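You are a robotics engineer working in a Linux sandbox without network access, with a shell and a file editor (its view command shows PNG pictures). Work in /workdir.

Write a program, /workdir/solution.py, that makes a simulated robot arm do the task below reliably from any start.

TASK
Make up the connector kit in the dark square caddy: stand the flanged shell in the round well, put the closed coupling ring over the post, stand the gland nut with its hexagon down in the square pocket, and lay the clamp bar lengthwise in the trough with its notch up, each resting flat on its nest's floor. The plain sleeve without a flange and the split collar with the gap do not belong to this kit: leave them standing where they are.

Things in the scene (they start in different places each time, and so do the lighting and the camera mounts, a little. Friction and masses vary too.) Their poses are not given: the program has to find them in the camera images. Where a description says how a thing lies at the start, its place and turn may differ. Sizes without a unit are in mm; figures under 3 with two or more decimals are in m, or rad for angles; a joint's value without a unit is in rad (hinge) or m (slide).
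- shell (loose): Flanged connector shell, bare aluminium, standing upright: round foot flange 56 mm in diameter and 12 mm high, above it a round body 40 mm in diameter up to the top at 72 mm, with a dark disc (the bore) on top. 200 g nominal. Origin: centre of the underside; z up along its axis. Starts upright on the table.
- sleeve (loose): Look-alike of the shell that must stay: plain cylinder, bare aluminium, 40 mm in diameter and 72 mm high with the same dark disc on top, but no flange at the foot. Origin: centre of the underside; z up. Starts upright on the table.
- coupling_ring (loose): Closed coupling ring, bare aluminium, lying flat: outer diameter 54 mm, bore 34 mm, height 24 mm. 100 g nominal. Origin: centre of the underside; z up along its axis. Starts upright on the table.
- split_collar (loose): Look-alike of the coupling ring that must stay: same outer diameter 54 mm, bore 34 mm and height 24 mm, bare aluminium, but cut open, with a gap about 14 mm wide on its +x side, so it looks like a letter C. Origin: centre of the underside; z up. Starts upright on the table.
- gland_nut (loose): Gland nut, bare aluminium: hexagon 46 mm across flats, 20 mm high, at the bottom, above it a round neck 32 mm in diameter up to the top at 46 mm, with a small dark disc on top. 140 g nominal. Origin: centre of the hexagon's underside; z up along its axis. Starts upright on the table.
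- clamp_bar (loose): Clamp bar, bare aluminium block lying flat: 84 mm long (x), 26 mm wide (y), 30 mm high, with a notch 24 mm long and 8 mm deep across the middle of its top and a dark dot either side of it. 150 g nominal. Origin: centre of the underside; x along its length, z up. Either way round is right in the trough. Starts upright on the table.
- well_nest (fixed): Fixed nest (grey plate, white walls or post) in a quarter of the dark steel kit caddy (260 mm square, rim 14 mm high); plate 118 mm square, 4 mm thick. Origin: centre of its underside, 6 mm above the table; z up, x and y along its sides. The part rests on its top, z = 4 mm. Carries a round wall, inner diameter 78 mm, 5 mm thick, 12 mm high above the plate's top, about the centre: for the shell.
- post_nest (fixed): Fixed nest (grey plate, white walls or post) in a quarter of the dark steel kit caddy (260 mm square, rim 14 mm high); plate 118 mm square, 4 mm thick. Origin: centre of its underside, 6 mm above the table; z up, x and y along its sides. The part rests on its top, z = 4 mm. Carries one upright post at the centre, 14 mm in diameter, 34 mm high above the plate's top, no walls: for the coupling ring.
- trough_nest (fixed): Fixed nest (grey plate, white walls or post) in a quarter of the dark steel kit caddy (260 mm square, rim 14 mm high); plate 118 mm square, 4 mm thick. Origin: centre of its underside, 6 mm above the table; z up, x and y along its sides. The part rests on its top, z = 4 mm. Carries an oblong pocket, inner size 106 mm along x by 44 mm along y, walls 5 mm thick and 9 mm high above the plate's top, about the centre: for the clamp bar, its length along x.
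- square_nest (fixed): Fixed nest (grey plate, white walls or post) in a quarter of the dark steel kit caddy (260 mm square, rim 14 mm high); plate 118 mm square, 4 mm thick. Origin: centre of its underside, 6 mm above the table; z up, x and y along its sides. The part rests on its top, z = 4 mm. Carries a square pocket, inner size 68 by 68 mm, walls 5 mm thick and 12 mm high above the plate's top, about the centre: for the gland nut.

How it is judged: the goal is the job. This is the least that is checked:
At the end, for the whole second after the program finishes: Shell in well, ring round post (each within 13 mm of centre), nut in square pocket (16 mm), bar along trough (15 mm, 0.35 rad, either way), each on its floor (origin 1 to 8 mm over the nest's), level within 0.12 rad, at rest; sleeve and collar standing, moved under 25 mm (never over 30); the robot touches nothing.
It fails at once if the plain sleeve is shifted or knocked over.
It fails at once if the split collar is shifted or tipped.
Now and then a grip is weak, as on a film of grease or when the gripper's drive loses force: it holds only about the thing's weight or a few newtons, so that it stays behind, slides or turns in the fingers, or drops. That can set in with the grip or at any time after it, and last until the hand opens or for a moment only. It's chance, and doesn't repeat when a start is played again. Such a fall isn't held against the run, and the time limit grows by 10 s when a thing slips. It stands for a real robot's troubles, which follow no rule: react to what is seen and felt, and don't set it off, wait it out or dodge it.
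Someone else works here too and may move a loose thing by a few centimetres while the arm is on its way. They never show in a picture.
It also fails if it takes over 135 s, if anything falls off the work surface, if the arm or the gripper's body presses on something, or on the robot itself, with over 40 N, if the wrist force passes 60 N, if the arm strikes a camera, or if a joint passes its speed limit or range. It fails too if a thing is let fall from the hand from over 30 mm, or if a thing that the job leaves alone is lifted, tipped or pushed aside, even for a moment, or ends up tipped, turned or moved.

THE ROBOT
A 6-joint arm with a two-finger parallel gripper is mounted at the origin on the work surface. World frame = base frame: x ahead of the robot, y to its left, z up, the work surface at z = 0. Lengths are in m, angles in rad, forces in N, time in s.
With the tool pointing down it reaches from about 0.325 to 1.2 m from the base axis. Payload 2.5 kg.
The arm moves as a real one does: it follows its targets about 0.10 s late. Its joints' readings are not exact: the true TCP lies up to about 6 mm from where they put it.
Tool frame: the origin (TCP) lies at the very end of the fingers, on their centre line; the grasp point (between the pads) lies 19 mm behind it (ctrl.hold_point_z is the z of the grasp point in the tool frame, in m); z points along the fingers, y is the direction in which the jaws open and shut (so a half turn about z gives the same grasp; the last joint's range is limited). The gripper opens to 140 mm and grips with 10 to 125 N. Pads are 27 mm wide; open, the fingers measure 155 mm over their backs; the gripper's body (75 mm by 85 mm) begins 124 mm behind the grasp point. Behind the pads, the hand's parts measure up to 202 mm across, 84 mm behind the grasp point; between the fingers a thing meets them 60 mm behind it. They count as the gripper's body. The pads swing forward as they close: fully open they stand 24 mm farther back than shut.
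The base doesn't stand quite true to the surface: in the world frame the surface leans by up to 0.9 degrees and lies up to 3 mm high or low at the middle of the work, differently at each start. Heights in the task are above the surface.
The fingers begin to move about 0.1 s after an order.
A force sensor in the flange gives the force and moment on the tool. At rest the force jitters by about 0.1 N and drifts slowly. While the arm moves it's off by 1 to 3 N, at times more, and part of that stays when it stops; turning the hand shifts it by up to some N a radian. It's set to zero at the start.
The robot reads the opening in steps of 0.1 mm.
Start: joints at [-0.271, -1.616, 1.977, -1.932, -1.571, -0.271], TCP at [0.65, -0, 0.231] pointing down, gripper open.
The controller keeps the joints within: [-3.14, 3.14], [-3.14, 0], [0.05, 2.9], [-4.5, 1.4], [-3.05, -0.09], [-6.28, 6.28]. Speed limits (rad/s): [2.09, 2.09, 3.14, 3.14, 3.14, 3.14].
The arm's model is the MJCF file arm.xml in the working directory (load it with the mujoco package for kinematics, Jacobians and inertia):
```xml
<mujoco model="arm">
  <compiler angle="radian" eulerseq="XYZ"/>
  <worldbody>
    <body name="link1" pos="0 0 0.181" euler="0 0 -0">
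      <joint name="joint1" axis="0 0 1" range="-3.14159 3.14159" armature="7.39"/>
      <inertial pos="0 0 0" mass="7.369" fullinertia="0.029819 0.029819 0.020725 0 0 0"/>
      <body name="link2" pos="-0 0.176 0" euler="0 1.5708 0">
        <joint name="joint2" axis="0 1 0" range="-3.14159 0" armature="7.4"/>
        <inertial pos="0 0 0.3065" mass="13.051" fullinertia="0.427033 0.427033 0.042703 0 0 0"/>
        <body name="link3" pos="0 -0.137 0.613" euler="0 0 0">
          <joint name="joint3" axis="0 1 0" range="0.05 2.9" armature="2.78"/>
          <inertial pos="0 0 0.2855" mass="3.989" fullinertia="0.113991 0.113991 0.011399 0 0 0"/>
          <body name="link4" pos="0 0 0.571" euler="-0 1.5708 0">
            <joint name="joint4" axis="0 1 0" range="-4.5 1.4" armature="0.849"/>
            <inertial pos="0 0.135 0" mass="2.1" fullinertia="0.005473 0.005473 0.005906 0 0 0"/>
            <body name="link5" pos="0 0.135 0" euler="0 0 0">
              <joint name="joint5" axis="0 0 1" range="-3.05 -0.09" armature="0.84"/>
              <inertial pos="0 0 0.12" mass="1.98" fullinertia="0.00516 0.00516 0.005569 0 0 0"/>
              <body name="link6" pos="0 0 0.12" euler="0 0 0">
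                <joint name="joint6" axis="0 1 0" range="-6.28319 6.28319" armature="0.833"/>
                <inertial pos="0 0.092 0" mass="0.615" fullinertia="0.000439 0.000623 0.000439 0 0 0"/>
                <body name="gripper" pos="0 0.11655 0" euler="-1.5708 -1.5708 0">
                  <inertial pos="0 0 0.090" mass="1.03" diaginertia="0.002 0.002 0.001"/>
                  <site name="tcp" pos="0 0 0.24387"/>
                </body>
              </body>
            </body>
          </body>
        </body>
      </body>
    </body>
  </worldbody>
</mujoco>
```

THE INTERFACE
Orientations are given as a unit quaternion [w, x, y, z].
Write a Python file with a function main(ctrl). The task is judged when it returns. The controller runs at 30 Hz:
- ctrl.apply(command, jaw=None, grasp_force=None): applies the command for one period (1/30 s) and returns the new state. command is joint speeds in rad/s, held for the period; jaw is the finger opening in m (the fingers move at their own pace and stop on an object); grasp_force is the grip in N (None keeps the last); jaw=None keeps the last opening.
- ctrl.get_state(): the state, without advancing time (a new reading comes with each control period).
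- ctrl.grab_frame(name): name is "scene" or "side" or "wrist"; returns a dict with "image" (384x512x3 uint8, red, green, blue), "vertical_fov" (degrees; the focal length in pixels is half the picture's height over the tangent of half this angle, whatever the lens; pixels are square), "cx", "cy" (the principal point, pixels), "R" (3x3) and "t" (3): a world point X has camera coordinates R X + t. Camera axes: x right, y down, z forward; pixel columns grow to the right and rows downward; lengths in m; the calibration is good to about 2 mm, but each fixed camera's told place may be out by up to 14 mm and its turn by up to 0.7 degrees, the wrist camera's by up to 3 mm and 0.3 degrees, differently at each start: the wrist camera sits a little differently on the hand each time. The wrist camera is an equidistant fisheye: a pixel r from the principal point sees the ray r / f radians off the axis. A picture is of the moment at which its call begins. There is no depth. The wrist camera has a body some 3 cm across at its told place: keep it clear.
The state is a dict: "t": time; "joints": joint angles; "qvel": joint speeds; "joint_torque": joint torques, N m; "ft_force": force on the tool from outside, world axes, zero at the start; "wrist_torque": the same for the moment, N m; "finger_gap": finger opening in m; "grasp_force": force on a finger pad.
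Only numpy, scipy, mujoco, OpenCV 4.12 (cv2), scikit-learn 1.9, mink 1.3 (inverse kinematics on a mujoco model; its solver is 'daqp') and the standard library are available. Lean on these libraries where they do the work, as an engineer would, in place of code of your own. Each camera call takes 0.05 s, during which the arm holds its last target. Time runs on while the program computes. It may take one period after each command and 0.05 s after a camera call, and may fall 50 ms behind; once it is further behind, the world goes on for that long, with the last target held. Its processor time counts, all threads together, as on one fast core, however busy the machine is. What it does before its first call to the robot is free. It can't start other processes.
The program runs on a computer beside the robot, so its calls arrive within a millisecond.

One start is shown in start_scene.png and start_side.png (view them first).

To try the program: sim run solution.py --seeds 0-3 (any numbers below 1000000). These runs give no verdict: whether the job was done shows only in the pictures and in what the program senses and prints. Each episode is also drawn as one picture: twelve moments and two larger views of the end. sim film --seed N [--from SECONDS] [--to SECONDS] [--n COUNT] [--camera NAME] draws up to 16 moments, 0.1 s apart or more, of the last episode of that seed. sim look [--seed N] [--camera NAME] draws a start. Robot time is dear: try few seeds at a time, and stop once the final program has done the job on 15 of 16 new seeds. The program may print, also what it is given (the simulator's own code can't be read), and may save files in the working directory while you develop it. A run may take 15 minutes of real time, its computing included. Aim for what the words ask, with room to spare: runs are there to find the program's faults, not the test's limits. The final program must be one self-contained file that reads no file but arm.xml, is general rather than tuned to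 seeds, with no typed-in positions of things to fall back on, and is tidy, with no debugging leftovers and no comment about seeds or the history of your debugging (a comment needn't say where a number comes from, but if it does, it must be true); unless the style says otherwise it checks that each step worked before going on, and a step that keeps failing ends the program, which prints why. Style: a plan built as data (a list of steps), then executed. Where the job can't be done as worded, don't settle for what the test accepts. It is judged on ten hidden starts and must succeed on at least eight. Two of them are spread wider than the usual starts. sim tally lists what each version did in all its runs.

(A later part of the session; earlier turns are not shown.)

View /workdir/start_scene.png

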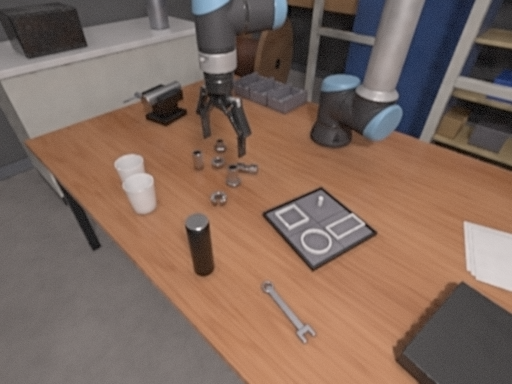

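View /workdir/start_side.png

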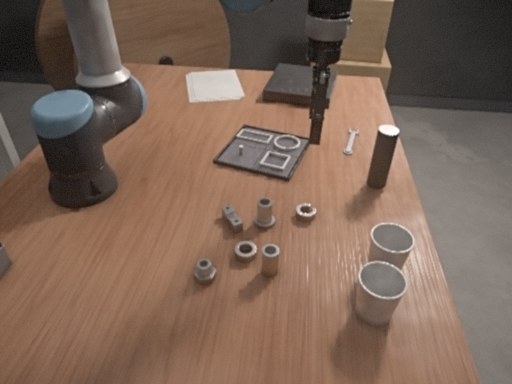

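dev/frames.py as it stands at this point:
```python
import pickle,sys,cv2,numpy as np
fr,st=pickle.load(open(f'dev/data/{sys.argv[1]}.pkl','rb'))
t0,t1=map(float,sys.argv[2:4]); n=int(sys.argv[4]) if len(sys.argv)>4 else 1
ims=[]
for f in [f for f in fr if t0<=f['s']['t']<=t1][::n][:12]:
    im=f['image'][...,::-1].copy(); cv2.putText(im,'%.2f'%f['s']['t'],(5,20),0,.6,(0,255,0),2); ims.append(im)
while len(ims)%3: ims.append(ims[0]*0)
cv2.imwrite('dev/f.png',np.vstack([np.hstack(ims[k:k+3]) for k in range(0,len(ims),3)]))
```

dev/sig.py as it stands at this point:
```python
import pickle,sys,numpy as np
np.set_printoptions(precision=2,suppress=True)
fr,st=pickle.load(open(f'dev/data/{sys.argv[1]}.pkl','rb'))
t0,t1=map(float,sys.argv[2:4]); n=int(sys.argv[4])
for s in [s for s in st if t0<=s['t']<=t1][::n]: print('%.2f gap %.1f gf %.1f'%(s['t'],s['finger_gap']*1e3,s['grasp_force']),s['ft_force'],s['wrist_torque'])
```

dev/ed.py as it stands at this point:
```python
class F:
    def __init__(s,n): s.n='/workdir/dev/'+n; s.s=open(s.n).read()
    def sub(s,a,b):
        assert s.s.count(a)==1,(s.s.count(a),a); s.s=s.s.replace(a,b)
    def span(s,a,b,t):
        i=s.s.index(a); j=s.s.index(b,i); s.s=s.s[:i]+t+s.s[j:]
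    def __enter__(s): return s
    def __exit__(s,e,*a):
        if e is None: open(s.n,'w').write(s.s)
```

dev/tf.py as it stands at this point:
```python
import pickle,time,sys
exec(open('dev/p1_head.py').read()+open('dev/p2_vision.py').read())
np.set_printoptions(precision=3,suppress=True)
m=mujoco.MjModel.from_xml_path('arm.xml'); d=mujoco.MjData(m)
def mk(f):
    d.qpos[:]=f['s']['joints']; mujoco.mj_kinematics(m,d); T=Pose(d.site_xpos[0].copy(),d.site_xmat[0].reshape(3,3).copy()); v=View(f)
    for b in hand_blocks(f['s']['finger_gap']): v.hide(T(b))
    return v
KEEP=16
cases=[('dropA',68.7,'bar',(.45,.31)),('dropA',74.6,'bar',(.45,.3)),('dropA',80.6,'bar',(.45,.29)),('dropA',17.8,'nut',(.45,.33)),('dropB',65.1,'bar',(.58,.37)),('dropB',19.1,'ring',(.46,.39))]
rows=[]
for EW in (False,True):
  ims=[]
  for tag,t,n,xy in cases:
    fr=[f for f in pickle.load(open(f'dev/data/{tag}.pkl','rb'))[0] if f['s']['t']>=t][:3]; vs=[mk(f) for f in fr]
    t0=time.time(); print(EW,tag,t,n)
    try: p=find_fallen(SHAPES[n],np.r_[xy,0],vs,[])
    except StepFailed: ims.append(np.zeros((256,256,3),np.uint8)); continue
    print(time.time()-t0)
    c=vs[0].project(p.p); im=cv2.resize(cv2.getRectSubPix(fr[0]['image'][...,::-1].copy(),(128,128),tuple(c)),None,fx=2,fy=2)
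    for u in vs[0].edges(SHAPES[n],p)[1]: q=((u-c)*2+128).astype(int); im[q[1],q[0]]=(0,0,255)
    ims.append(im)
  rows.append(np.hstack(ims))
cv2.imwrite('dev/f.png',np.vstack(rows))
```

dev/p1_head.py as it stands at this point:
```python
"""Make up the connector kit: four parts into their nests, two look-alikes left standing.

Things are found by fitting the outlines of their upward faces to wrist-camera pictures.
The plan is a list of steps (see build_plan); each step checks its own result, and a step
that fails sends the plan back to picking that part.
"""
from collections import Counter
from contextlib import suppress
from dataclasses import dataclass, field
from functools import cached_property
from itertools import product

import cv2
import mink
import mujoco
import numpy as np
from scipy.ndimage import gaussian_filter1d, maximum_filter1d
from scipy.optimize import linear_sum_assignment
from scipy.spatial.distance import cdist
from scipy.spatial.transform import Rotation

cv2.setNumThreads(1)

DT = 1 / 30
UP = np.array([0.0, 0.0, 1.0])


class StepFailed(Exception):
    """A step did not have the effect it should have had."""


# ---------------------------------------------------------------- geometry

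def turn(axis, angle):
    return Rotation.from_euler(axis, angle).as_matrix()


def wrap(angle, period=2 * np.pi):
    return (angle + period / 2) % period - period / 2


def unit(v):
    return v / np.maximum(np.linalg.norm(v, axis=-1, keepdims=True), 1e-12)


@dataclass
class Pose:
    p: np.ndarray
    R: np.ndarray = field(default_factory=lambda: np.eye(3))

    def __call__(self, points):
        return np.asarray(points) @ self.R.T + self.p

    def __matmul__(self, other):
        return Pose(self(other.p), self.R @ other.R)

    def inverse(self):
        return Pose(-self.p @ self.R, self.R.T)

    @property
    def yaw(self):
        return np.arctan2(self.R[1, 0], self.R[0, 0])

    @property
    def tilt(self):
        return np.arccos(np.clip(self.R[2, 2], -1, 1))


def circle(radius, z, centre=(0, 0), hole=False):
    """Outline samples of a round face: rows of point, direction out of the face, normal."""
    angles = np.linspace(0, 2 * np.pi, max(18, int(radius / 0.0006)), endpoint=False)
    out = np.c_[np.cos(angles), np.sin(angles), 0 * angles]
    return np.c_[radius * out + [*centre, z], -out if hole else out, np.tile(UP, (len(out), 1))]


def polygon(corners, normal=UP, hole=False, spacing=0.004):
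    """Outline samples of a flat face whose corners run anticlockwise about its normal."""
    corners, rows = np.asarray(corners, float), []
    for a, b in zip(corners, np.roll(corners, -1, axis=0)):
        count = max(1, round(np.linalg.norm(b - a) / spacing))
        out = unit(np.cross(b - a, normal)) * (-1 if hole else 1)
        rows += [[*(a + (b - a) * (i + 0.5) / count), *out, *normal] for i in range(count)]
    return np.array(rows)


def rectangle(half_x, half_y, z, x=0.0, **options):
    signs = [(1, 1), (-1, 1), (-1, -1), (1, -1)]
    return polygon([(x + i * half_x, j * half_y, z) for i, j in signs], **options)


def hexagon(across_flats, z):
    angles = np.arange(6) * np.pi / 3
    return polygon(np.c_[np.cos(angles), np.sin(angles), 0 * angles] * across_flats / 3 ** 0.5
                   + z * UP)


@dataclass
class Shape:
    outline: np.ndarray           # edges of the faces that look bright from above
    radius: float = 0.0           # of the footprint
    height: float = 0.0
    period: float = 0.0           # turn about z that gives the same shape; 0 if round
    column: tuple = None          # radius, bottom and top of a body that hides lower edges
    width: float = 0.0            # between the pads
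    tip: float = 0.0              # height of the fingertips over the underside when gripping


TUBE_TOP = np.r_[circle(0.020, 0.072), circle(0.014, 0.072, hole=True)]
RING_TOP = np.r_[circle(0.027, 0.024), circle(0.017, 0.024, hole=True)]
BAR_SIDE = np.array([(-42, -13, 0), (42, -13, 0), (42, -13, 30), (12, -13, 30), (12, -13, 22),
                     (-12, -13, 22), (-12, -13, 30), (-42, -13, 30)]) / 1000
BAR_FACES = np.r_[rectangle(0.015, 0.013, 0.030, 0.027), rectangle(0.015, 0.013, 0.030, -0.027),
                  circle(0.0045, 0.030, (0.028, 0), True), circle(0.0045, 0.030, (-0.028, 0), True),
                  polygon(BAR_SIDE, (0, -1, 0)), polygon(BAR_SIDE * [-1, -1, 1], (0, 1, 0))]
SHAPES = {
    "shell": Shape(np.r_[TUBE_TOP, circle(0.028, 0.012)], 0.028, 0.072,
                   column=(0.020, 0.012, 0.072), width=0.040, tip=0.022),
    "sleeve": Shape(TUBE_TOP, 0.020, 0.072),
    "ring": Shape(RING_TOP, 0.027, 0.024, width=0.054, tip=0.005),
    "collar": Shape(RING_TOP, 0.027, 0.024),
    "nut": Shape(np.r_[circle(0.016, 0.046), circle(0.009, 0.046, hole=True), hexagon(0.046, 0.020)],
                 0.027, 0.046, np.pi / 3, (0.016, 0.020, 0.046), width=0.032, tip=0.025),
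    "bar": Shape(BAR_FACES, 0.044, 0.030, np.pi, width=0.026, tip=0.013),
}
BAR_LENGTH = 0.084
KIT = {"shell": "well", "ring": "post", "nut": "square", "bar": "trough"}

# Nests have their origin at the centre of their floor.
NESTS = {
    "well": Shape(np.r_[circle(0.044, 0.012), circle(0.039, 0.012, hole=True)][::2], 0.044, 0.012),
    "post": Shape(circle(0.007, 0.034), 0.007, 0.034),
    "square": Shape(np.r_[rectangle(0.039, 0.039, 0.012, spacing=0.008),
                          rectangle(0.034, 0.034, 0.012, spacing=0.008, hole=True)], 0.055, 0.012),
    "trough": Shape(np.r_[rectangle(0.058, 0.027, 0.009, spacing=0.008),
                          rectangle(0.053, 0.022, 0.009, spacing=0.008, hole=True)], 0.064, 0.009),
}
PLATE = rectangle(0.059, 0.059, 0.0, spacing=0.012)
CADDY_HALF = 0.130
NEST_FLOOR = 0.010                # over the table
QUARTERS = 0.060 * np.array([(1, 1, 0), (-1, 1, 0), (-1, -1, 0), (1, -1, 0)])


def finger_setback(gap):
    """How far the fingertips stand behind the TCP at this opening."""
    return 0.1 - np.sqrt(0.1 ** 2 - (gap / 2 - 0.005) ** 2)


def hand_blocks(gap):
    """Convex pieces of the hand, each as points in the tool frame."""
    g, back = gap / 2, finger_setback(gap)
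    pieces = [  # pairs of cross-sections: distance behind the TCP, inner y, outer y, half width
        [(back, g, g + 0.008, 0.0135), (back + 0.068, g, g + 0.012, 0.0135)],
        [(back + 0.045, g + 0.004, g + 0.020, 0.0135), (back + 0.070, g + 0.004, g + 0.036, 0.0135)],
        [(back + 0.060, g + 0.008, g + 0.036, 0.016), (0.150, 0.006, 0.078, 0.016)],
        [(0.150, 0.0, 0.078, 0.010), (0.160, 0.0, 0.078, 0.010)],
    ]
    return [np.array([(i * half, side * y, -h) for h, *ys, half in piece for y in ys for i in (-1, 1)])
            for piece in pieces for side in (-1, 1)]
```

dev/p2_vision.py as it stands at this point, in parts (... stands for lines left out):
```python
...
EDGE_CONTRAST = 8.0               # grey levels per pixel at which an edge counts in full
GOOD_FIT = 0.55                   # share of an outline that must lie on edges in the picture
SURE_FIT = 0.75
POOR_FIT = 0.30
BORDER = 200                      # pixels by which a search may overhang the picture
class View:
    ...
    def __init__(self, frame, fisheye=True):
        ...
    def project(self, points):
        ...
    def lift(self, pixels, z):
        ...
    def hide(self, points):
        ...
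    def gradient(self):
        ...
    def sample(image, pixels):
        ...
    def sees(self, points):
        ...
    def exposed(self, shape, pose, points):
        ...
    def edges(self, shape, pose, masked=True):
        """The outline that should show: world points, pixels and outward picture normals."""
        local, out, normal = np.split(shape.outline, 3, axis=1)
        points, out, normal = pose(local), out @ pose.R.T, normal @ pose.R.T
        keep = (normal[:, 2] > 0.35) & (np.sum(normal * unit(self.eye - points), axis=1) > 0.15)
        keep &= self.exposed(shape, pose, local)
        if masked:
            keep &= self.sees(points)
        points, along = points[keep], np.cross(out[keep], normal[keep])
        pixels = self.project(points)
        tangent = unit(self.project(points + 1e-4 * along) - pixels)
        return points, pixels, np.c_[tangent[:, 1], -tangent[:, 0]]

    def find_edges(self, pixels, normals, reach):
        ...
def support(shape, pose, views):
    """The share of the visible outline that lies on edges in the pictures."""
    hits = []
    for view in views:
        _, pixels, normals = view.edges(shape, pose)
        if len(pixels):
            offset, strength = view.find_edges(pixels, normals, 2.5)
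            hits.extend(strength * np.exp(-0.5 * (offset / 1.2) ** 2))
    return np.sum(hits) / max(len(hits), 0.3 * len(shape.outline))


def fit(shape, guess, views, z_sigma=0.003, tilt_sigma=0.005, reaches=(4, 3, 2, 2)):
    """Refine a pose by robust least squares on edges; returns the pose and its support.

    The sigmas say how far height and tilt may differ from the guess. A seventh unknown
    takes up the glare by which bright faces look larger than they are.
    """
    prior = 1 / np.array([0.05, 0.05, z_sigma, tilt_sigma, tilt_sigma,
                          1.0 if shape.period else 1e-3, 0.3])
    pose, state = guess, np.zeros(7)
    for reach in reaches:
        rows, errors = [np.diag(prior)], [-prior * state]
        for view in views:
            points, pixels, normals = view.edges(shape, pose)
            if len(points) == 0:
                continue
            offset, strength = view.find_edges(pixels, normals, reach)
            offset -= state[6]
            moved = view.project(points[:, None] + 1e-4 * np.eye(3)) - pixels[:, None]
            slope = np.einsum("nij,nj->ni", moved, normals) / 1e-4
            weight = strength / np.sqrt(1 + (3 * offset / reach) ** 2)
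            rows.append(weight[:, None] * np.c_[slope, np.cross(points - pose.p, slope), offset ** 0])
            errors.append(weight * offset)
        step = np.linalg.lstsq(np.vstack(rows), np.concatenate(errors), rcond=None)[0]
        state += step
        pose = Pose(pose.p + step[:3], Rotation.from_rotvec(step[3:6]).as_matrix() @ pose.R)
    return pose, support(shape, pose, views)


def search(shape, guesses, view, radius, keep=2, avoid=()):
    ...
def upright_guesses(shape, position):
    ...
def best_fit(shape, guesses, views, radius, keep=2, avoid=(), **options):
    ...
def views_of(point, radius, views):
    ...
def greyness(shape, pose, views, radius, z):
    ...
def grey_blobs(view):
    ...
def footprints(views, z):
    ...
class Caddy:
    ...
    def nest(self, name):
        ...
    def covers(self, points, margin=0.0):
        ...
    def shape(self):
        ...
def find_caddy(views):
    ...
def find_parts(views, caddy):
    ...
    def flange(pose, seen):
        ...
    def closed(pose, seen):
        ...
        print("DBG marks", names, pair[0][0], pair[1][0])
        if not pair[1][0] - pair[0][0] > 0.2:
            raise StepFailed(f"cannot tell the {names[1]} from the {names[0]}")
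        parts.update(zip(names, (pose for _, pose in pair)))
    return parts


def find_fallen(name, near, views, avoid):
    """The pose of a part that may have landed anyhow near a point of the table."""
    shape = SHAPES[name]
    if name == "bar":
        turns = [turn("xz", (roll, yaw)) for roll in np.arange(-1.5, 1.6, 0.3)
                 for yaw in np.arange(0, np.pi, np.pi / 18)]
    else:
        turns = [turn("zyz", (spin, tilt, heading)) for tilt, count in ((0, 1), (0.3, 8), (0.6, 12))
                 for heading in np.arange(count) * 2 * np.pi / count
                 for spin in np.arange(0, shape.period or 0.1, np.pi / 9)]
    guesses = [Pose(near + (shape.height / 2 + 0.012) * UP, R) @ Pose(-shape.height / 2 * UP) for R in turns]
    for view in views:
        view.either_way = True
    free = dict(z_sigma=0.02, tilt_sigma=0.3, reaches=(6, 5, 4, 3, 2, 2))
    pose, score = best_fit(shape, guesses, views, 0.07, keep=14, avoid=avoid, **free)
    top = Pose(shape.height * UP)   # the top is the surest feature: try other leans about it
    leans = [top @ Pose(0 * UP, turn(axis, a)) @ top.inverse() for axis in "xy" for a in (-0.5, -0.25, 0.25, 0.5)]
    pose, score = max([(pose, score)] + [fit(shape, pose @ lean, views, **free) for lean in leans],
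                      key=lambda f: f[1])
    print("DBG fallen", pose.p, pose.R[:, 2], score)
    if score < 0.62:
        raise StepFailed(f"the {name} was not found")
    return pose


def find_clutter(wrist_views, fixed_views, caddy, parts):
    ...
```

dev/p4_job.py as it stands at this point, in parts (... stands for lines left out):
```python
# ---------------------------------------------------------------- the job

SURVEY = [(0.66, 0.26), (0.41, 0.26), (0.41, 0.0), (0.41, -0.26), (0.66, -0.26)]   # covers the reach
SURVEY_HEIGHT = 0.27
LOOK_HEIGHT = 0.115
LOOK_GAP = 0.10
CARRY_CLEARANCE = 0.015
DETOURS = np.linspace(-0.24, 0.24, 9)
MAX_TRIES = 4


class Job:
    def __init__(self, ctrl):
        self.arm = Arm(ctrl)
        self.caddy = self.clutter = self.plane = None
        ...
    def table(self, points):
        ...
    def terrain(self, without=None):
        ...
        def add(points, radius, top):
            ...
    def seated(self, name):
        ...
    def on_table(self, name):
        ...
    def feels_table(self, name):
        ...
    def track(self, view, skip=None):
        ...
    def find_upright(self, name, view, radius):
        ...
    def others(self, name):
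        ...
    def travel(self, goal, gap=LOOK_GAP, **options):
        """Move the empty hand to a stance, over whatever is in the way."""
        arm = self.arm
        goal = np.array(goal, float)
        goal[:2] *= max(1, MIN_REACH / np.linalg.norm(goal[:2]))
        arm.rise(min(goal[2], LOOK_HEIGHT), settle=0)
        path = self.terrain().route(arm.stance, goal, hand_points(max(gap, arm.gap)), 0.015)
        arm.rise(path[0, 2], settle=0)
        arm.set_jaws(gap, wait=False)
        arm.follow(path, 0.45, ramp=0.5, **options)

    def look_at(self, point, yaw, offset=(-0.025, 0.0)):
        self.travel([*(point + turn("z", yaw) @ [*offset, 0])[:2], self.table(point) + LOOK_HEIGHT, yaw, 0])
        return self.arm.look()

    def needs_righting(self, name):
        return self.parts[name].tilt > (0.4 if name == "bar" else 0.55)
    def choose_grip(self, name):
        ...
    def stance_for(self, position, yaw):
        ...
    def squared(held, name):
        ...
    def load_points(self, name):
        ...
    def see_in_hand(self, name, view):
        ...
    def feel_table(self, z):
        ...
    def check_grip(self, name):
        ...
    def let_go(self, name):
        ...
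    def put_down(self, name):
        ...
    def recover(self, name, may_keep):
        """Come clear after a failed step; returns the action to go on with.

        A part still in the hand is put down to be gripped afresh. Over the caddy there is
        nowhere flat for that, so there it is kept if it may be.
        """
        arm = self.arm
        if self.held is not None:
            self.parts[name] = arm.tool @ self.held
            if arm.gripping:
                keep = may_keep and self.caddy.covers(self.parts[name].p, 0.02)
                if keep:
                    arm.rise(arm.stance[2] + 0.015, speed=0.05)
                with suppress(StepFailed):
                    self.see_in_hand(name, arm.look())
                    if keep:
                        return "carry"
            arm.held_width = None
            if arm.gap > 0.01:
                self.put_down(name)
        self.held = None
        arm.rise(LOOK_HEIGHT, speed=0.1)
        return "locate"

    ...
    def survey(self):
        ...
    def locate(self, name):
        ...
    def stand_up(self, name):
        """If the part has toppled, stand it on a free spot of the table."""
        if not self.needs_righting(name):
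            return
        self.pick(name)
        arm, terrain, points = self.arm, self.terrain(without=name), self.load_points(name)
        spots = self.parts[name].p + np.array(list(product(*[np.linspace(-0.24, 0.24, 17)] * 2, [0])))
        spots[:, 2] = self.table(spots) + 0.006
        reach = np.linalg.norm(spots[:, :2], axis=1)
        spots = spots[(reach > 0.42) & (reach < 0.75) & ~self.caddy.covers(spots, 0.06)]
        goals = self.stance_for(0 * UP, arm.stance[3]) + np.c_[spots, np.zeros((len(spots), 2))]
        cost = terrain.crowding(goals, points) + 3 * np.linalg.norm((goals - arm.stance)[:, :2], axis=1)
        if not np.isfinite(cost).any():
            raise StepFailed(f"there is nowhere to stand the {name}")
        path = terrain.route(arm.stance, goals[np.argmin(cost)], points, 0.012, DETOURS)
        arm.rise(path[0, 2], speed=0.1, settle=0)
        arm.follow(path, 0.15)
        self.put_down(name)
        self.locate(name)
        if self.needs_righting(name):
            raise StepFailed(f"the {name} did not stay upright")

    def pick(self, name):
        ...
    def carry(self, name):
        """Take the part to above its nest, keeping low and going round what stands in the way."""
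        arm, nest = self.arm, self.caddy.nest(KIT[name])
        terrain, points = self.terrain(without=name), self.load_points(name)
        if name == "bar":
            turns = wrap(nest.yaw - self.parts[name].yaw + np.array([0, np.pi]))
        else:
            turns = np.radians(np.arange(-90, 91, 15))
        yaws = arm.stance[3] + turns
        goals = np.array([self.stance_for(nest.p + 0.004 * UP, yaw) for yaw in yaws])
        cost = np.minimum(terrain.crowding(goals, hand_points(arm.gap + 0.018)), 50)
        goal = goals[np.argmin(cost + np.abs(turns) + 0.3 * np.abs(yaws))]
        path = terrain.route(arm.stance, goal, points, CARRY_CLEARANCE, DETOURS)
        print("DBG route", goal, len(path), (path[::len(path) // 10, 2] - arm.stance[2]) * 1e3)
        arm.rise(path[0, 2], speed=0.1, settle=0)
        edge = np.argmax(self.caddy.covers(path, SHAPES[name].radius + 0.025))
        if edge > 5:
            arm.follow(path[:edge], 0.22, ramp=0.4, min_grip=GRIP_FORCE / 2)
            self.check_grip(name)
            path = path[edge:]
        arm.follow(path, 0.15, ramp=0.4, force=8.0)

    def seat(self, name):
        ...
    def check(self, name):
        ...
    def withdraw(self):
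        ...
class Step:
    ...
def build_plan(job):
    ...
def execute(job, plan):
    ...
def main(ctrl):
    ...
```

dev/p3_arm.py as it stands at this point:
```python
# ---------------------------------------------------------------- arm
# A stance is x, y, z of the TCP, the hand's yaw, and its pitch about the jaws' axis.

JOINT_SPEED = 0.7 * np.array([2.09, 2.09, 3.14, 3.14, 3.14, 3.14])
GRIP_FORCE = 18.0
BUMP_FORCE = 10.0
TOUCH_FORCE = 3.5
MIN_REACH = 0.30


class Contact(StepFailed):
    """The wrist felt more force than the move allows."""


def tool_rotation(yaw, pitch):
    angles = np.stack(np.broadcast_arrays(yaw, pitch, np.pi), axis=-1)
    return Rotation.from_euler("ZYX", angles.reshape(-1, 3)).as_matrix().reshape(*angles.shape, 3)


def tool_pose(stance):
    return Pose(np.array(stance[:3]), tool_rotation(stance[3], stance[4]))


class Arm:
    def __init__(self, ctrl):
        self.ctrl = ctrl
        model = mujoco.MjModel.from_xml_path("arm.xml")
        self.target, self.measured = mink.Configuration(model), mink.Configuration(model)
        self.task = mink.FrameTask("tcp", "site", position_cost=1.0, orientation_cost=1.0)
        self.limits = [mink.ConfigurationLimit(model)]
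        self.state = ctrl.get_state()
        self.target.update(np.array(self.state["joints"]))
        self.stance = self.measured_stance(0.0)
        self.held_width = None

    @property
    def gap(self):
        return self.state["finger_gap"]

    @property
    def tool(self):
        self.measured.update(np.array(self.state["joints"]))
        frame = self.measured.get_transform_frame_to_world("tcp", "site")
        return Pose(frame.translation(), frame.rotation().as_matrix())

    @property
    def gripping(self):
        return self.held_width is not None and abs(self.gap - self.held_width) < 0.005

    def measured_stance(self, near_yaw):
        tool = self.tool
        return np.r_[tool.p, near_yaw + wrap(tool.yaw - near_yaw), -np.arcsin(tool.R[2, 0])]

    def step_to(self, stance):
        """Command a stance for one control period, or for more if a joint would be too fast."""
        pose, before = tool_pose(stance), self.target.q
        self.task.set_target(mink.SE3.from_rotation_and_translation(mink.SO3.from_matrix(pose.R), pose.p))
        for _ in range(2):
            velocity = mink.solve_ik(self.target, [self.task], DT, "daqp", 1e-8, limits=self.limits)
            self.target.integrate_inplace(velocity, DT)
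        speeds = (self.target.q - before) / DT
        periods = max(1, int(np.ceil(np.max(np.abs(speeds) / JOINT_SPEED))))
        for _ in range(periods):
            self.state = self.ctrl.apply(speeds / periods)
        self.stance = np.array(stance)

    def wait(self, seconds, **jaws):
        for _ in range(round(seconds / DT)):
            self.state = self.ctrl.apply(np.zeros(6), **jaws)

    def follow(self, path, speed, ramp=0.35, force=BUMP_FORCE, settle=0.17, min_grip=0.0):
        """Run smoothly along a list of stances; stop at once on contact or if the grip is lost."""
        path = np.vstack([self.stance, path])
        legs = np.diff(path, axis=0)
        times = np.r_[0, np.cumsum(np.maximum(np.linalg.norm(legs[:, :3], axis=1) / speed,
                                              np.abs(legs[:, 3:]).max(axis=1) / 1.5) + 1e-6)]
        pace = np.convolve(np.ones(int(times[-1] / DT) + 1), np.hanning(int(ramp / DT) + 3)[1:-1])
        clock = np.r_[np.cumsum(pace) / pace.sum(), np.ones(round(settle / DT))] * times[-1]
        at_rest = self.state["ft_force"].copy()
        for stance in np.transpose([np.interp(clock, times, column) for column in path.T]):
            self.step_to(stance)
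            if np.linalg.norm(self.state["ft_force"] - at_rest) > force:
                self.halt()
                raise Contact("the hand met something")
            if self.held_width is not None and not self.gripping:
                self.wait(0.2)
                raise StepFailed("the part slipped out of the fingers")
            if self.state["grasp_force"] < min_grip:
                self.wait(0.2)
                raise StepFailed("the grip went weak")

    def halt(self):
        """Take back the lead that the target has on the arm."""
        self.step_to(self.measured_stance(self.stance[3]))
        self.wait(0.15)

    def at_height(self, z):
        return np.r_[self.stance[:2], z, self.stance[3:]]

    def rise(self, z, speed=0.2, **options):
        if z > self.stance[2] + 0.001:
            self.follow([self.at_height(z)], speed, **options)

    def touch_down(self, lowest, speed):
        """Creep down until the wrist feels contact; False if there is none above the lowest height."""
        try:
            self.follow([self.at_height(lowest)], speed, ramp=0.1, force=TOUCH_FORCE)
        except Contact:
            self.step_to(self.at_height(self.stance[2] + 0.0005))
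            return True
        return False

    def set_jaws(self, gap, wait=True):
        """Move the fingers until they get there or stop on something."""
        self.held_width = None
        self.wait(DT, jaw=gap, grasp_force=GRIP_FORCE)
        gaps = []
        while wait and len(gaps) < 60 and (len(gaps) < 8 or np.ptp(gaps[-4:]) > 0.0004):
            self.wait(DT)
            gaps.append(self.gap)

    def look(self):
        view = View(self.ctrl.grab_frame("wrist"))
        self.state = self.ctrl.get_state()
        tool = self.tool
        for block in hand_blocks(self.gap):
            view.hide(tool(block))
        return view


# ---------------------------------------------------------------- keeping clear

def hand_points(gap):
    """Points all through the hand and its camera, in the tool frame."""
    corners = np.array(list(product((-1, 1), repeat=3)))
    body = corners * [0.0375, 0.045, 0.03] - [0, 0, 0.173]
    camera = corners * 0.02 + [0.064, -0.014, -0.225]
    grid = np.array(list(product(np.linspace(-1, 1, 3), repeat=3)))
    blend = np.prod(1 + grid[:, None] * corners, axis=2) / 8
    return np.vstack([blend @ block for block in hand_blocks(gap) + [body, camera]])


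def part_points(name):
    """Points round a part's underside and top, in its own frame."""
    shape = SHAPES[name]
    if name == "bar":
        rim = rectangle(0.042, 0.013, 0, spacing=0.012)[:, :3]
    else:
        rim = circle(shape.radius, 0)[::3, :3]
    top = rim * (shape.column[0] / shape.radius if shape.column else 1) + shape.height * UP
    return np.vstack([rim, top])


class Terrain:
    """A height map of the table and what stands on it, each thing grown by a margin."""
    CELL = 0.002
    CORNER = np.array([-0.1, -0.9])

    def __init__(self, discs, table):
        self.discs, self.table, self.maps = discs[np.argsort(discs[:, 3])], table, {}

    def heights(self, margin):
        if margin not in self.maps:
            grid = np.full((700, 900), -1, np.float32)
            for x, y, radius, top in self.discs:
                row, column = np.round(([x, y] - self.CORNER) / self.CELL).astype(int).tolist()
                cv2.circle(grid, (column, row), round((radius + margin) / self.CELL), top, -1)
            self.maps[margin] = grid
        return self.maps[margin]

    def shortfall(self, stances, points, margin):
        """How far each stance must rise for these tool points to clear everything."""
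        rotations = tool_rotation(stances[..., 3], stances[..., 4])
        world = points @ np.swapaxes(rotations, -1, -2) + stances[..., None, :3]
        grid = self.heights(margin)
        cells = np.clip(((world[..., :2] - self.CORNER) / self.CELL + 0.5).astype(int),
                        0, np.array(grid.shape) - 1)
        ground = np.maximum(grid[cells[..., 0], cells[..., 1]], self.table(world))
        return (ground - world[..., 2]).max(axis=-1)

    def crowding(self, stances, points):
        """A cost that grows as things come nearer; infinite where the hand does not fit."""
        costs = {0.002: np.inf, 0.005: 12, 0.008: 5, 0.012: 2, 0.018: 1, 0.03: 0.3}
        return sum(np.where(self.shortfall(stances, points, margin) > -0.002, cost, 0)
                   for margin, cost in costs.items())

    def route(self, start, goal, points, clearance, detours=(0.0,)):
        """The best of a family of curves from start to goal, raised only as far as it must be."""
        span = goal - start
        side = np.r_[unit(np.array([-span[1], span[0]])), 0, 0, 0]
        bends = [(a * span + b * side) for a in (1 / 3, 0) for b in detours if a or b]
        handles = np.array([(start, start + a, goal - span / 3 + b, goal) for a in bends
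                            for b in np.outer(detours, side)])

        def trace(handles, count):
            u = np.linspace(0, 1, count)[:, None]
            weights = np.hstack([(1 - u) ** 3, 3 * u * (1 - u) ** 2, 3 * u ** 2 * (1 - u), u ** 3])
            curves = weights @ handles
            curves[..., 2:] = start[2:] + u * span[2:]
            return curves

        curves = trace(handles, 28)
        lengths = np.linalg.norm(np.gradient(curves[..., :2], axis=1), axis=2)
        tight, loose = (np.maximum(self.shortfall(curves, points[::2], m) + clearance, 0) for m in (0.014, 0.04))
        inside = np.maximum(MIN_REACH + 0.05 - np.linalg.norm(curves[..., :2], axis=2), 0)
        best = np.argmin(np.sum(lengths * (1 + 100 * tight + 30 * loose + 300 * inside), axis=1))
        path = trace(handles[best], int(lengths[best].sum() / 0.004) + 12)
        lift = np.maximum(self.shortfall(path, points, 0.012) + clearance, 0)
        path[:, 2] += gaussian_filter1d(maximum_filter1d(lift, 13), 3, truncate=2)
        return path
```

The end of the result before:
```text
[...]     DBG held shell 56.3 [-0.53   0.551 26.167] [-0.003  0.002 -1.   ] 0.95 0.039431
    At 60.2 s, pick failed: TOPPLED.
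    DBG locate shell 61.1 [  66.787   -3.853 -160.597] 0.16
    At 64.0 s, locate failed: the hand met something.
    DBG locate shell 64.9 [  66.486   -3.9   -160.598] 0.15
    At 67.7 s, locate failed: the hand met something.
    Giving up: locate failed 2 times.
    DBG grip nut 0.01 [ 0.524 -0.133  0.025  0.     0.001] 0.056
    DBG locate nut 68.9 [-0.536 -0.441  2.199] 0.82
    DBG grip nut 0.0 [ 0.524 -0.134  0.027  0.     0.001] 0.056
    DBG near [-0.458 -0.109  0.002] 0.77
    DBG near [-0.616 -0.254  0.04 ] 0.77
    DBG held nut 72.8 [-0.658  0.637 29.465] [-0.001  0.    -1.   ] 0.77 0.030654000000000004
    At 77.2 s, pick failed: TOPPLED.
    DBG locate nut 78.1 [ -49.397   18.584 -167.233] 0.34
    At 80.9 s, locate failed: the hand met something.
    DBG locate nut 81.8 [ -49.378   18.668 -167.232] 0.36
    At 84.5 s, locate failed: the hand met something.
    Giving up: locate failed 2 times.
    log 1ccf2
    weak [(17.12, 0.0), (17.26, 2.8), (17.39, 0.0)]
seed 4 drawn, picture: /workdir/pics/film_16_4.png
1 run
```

```bash
cd /workdir; cp dev/data/1ccf2.pkl dev/data/topD.pkl; python dev/frames.py topD 23 36; cp dev/f.png dev/f1.png;  python dev/frames.py topD 60 86; python dev/sig.py topD 62.5 64.3 2
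```

View /workdir/dev/f1.png

View /workdir/dev/f.png

```text
62.52 gap 100.0 gf 0.0 [ 0.6  -1.24 -0.84] [-0.21  0.03  0.01]
62.59 gap 100.0 gf 0.0 [ 0.4   0.15 -0.2 ] [-0.11  0.02  0.01]
62.66 gap 100.0 gf 0.0 [ 0.57  0.07 -0.3 ] [-0.04 -0.02 -0.  ]
62.73 gap 100.0 gf 0.0 [ 0.49  0.62 -0.02] [ 0.01 -0.01 -0.01]
62.84 gap 100.0 gf 0.0 [0.32 0.51 0.19] [ 0.01 -0.02 -0.01]
62.91 gap 100.0 gf 0.0 [ 0.47  0.09 -0.19] [ 0.   -0.01  0.  ]
62.98 gap 100.0 gf 0.0 [ 0.51 -0.44 -0.93] [-0.01 -0.02 -0.01]
63.04 gap 100.0 gf 0.0 [ 0.36  0.06 -1.06] [-0.   -0.01  0.01]
63.11 gap 100.0 gf 0.0 [ 1.06  0.12 -0.46] [ 0.03 -0.01 -0.01]
63.17 gap 100.0 gf 0.0 [ 1.24 -0.44  0.28] [ 0.02 -0.03  0.  ]
63.24 gap 100.0 gf 0.0 [0.51 0.36 1.  ] [ 0.01 -0.03 -0.01]
63.31 gap 100.0 gf 0.0 [ 0.49 -0.48  0.28] [ 0.01 -0.01  0.  ]
63.38 gap 100.0 gf 0.0 [ 0.41 -0.03 -0.1 ] [-0.01 -0.02 -0.  ]
63.44 gap 100.0 gf 0.0 [ 0.57 -0.97  0.3 ] [-0.1  -0.02  0.01]
63.51 gap 100.0 gf 0.0 [ 0.18 -1.57  1.33] [-0.19 -0.01  0.01]
63.58 gap 100.0 gf 0.0 [ 0.58 -1.5   3.49] [-0.25 -0.    0.01]
63.64 gap 100.0 gf 0.0 [-0.82 -0.85  3.86] [-0.13 -0.02  0.02]
63.71 gap 100.0 gf 0.0 [ 0.24 -0.33  2.65] [-0.04 -0.03 -0.  ]
63.77 gap 100.0 gf 0.0 [ 2.09 -3.   -1.89] [-0.32 -0.19  0.02]
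63.84 gap 100.0 gf 0.0 [  0.     3.88 -11.32] [ 0.41  0.11 -0.01]
63.91 gap 100.0 gf 0.0 [ 1.61  8.01 15.62] [ 1.13 -0.23 -0.  ]
63.98 gap 100.0 gf 0.0 [-0.1  -2.21 -1.28] [-0.23  0.02  0.  ]
64.04 gap 100.0 gf 0.0 [ 0.1  -0.95 -0.95] [-0.09 -0.    0.01]
64.11 gap 100.0 gf 0.0 [ 0.14  0.16 -0.27] [-0.01 -0.03 -0.  ]
64.17 gap 100.0 gf 0.0 [0.42 0.07 0.49] [ 0.01 -0.    0.01]
64.24 gap 100.0 gf 0.0 [-0.69  0.39  0.88] [0.02 0.02 0.  ]
```

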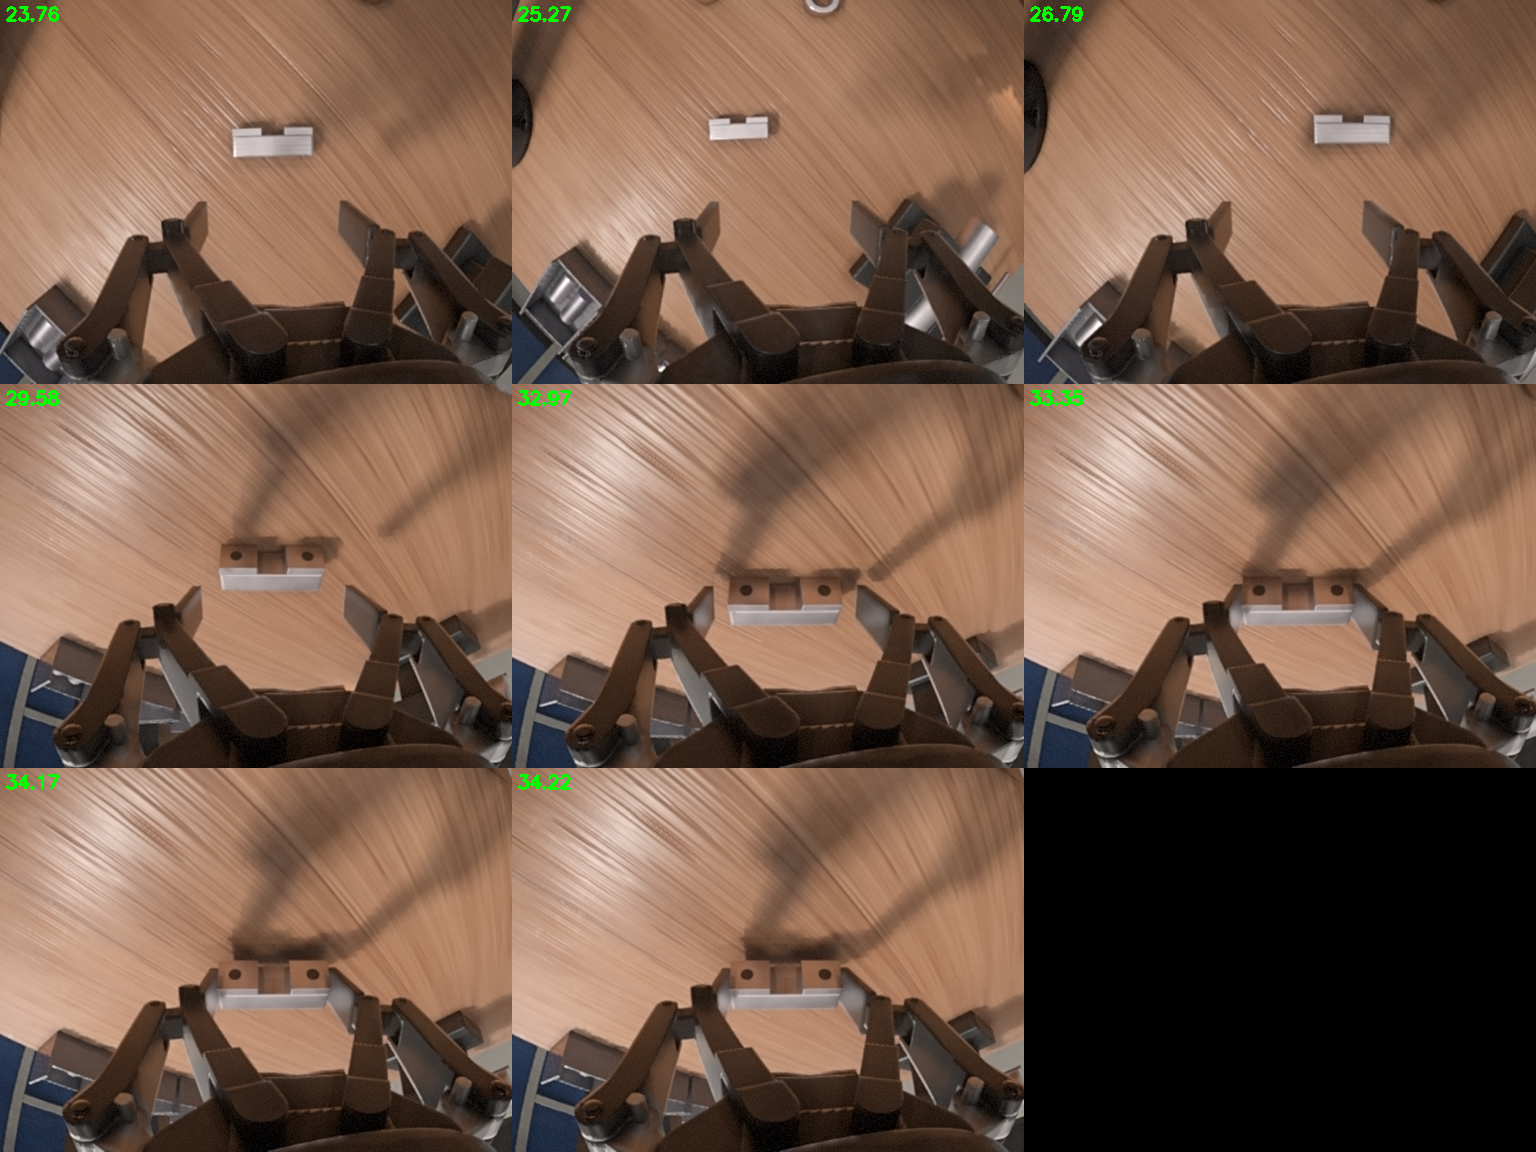

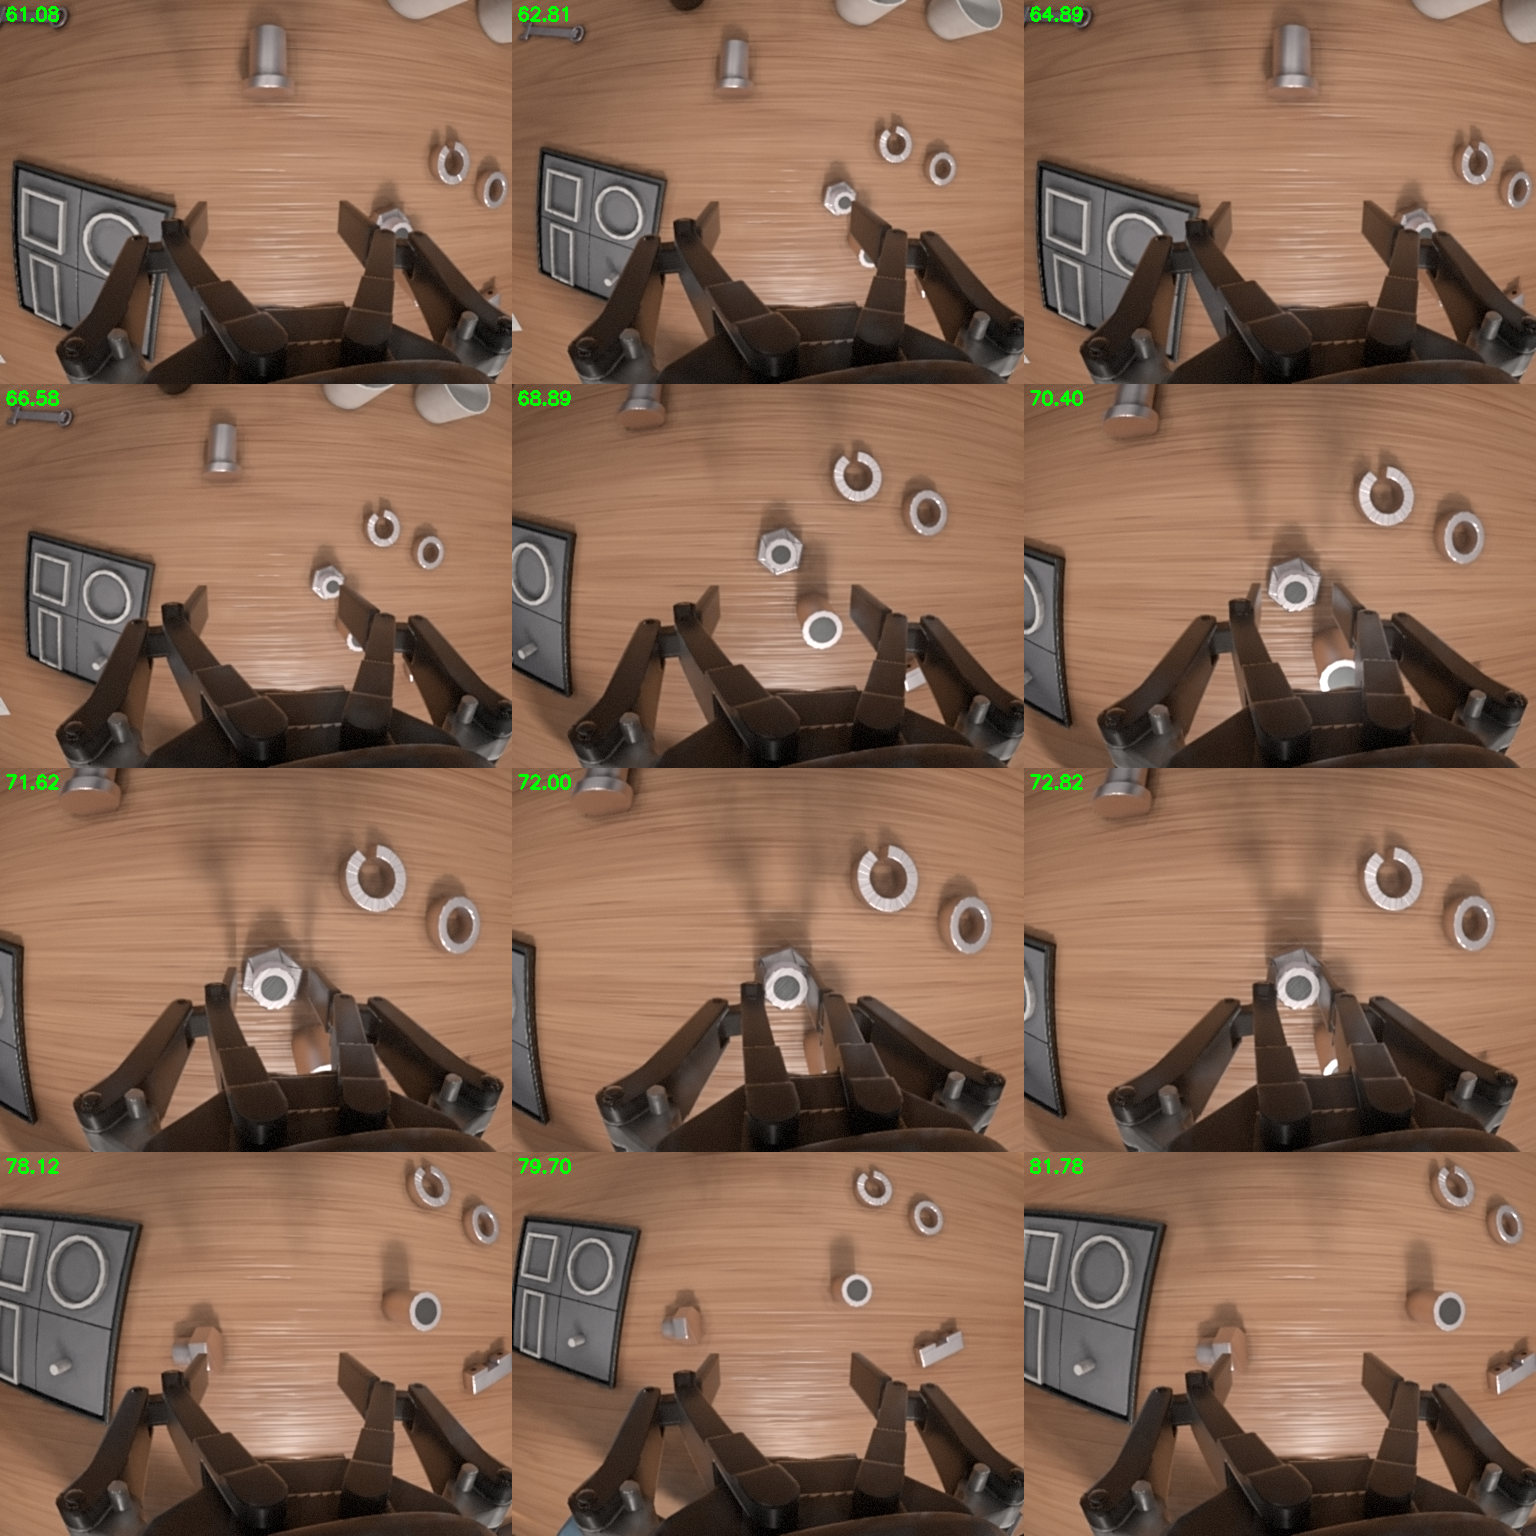

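```bash
cd /workdir/dev; python - <<'EOF'
from ed import F
with F('p1_head.py') as f:
    f.span("def hexagon","@dataclass\nclass Shape",'''def hexagonal_prism(across_flats, height):
    """Outlines of the top and the six sides."""
    angles = np.arange(6) * np.pi / 3
    low = np.c_[np.cos(angles), np.sin(angles), 0 * angles] * across_flats / 3 ** 0.5
    sides = [polygon([a, b, b + height * UP, a + height * UP], unit(a + b))
             for a, b in zip(low, np.roll(low, -1, axis=0))]
    return np.vstack([polygon(low + height * UP), *sides])


def barrel(radius, bottom, top, eye):
    """Outline of the curved side of a cylinder as seen from the eye."""
    toward = unit(eye * [1, 1, 0])
    rows = [[*(radius * out + z * UP), *out, *toward] for out in (np.cross(UP, toward), np.cross(toward, UP))
            for z in np.arange(bottom + 0.002, top, 0.004)]
    for z, out in ((bottom, -UP), (top, UP)):
        rim = circle(radius, z)
        rows += list(np.c_[rim[:, :3], np.tile(out, (len(rim), 1)), rim[:, 3:6]])
    return np.array(rows)


''')
    f.sub("outline: np.ndarray           # edges of the faces that look bright from above","outline: np.ndarray           # edges of the flat faces")
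    f.sub("    width: float","    barrels: tuple = ()           # likewise for the round sides, which show once it has toppled\n    width: float")
    f.span('    "shell": Shape','    "bar": Shape','''    "shell": Shape(np.r_[TUBE_TOP, circle(0.028, 0.012)], 0.028, 0.072, column=SHELL_BODY,
                   barrels=(SHELL_BODY, (0.028, 0.0, 0.012)), width=0.040, tip=0.022),
    "sleeve": Shape(TUBE_TOP, 0.020, 0.072),
    "ring": Shape(RING_TOP, 0.027, 0.024, barrels=((0.027, 0.0, 0.024),), width=0.054, tip=0.005),
    "collar": Shape(RING_TOP, 0.027, 0.024),
    "nut": Shape(NUT_FACES, 0.027, 0.046, np.pi / 3, column=NUT_NECK, barrels=(NUT_NECK,),
                 width=0.032, tip=0.025),
''')
    f.sub("BAR_SIDE =","NUT_FACES = np.r_[circle(0.016, 0.046), circle(0.009, 0.046, hole=True), hexagonal_prism(0.046, 0.020)]\nSHELL_BODY, NUT_NECK = (0.020, 0.012, 0.072), (0.016, 0.020, 0.046)\nBAR_SIDE =")
with F('p2_vision.py') as f:
    f.span("        local, out, normal = np.split(shape.outline","        if masked:",'''        rows, toppled = shape.outline, pose.tilt > 0.7
        rows = rows[rows[:, 6:] @ pose.R[2] > (-0.3 if toppled else 0.35)]
        rows = rows[self.exposed(shape, pose, rows[:, :3])]
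        if toppled:
            rows = np.vstack([rows] + [barrel(*b, pose.inverse()(self.eye)) for b in shape.barrels])
        points, out, normal = pose(rows[:, :3]), rows[:, 3:6] @ pose.R.T, rows[:, 6:] @ pose.R.T
        keep = np.sum(normal * unit(self.eye - points), axis=1) > 0.15
''')
    f.sub("max(len(hits), 0.3 * len(shape.outline))","max(len(hits), 0.3 * np.sum(shape.outline[:, 8] > 0))")
    f.span("        turns = [turn(\"zyz\"","    guesses = [Pose(near + (shape",'''        turns = [turn("zyz", (spin, tilt, heading))
                 for tilt, count in ((0, 1), (0.3, 8), (0.6, 12), (1.0, 18), (1.35, 24), (1.7, 24))
                 for heading in np.arange(count) * 2 * np.pi / count
                 for spin in np.arange(0, shape.period or 0.1, np.pi / 6)]
''')
    f.sub("views, 0.07, keep=14","views, 0.10, keep=14")
    f.sub('''1.0 if shape.period else 1e-3, 0.3])''','''1.0 if shape.period or guess.tilt > 0.2 else 1e-3, 0.3])''')
with F('p4_job.py') as f:
    f.span("        arm.rise(min(goal[2], LOOK_HEIGHT), settle=0)","    def look_at",'''        arm.rise(min(goal[2], LOOK_HEIGHT), settle=0)
        line = np.linspace(arm.stance, goal, 100)
        lift = self.terrain().shortfall(line, hand_points(max(gap, arm.gap)), 0.02) + 0.012
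        level = (line[:, 2] + lift)[lift > 0].max(initial=0)
        arm.rise(level, settle=0)
        arm.set_jaws(gap, wait=False)
        goal[2] = max(goal[2], level)
        arm.follow([goal], 0.45, ramp=0.5, **options)

''')
    f.sub("        shape = SHAPES[name]\n        pose, score = fit(shape, tool @ before","        shape = SHAPES[name]\n        view.either_way = (tool @ before).tilt > 0.25\n        pose, score = fit(shape, tool @ before")
    f.sub('''            if arm.gap > 0.01:
                self.put_down(name)
''','''            if arm.gap > 0.01:
                self.put_down(name)
            else:
                self.parts[name].p[2] = self.table(self.parts[name].p)
''')
with F('p3_arm.py') as f:
    f.sub("def route(self, start, goal, points, clearance, detours=(0.0,)):","def route(self, start, goal, points, clearance):")
    f.sub("        span = goal - start\n","        span, detours = goal - start, np.linspace(-0.24, 0.24, 9)\n")
    f.sub(" for b in detours if a or b]"," for b in detours]")
with F('p4_job.py') as f:
    f.s=f.s.replace(", DETOURS)",")").replace("DETOURS = np.linspace(-0.24, 0.24, 9)\n","")
with F('topple.py') as f: f.sub(",DETOURS","")
with F('tf.py') as f:
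    f.sub("rows=[]","cases=[c+(3,) for c in cases]+[('topD',23.7,'bar',(.34,-.40),3),('topD',61,'shell',(.68,.05),3),('topD',64.8,'shell',(.68,.05),2),('topD',78,'nut',(.47,0.0),2),('topD',79.6,'nut',(.47,0.0),2),('topD',81.7,'nut',(.47,0.0),2)]\nrows=[]; allc=cases")
    f.sub("for EW in (False,True):","for EW,cases in ((0,allc[:6]),(1,allc[6:])):")
    f.sub("n,xy in","n,xy,k in"); f.sub("[:3];","[:k];"); f.sub("find_fallen(SHAPES[n]","find_fallen(n")
EOF
cd ..; OMP_NUM_THREADS=1 python dev/tf.py
```

View /workdir/dev/f.png

```text
0 dropA 68.7 bar
DBG fallen [0.447 0.275 0.025] [0.109 0.734 0.67 ] 0.7955379528644099
1.5853712558746338
0 dropA 74.6 bar
DBG fallen [0.447 0.275 0.025] [0.112 0.734 0.67 ] 0.8077975197178476
1.8165326118469238
0 dropA 80.6 bar
DBG fallen [0.447 0.275 0.025] [0.107 0.728 0.677] 0.7601675221398488
1.6151988506317139
0 dropA 17.8 nut
DBG fallen [0.45  0.311 0.021] [0.017 0.235 0.972] 0.7648944321986847
1.459085464477539
0 dropB 65.1 bar
DBG fallen [0.574 0.349 0.023] [-0.108 -0.531  0.841] 0.7733776886632754
1.8944733142852783
0 dropB 19.1 ring
DBG fallen [0.452 0.356 0.013] [-0.045 -0.033  0.998] 0.887118707070105
0.8047237396240234
1 topD 23.7 bar
DBG fallen [ 0.332 -0.387  0.017] [0.651 0.75  0.12 ] 0.9753126484824902
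1.796226978302002
1 topD 61 shell
DBG fallen [0.713 0.017 0.02 ] [ 0.013  0.997 -0.07 ] 0.5027354723445528
1 topD 64.8 shell
DBG fallen [0.714 0.02  0.01 ] [0.017 0.998 0.055] 0.4987217192002933
1 topD 78 nut
DBG fallen [ 0.377 -0.046  0.018] [-0.127  0.943 -0.306] 0.385073586109437
1 topD 79.6 nut
DBG fallen [0.411 0.045 0.005] [-0.194  0.25   0.949] 0.4743590025021206
1 topD 81.7 nut
DBG fallen [ 0.371 -0.042 -0.01 ] [-0.929  0.013  0.369] 0.4698147101006239
```

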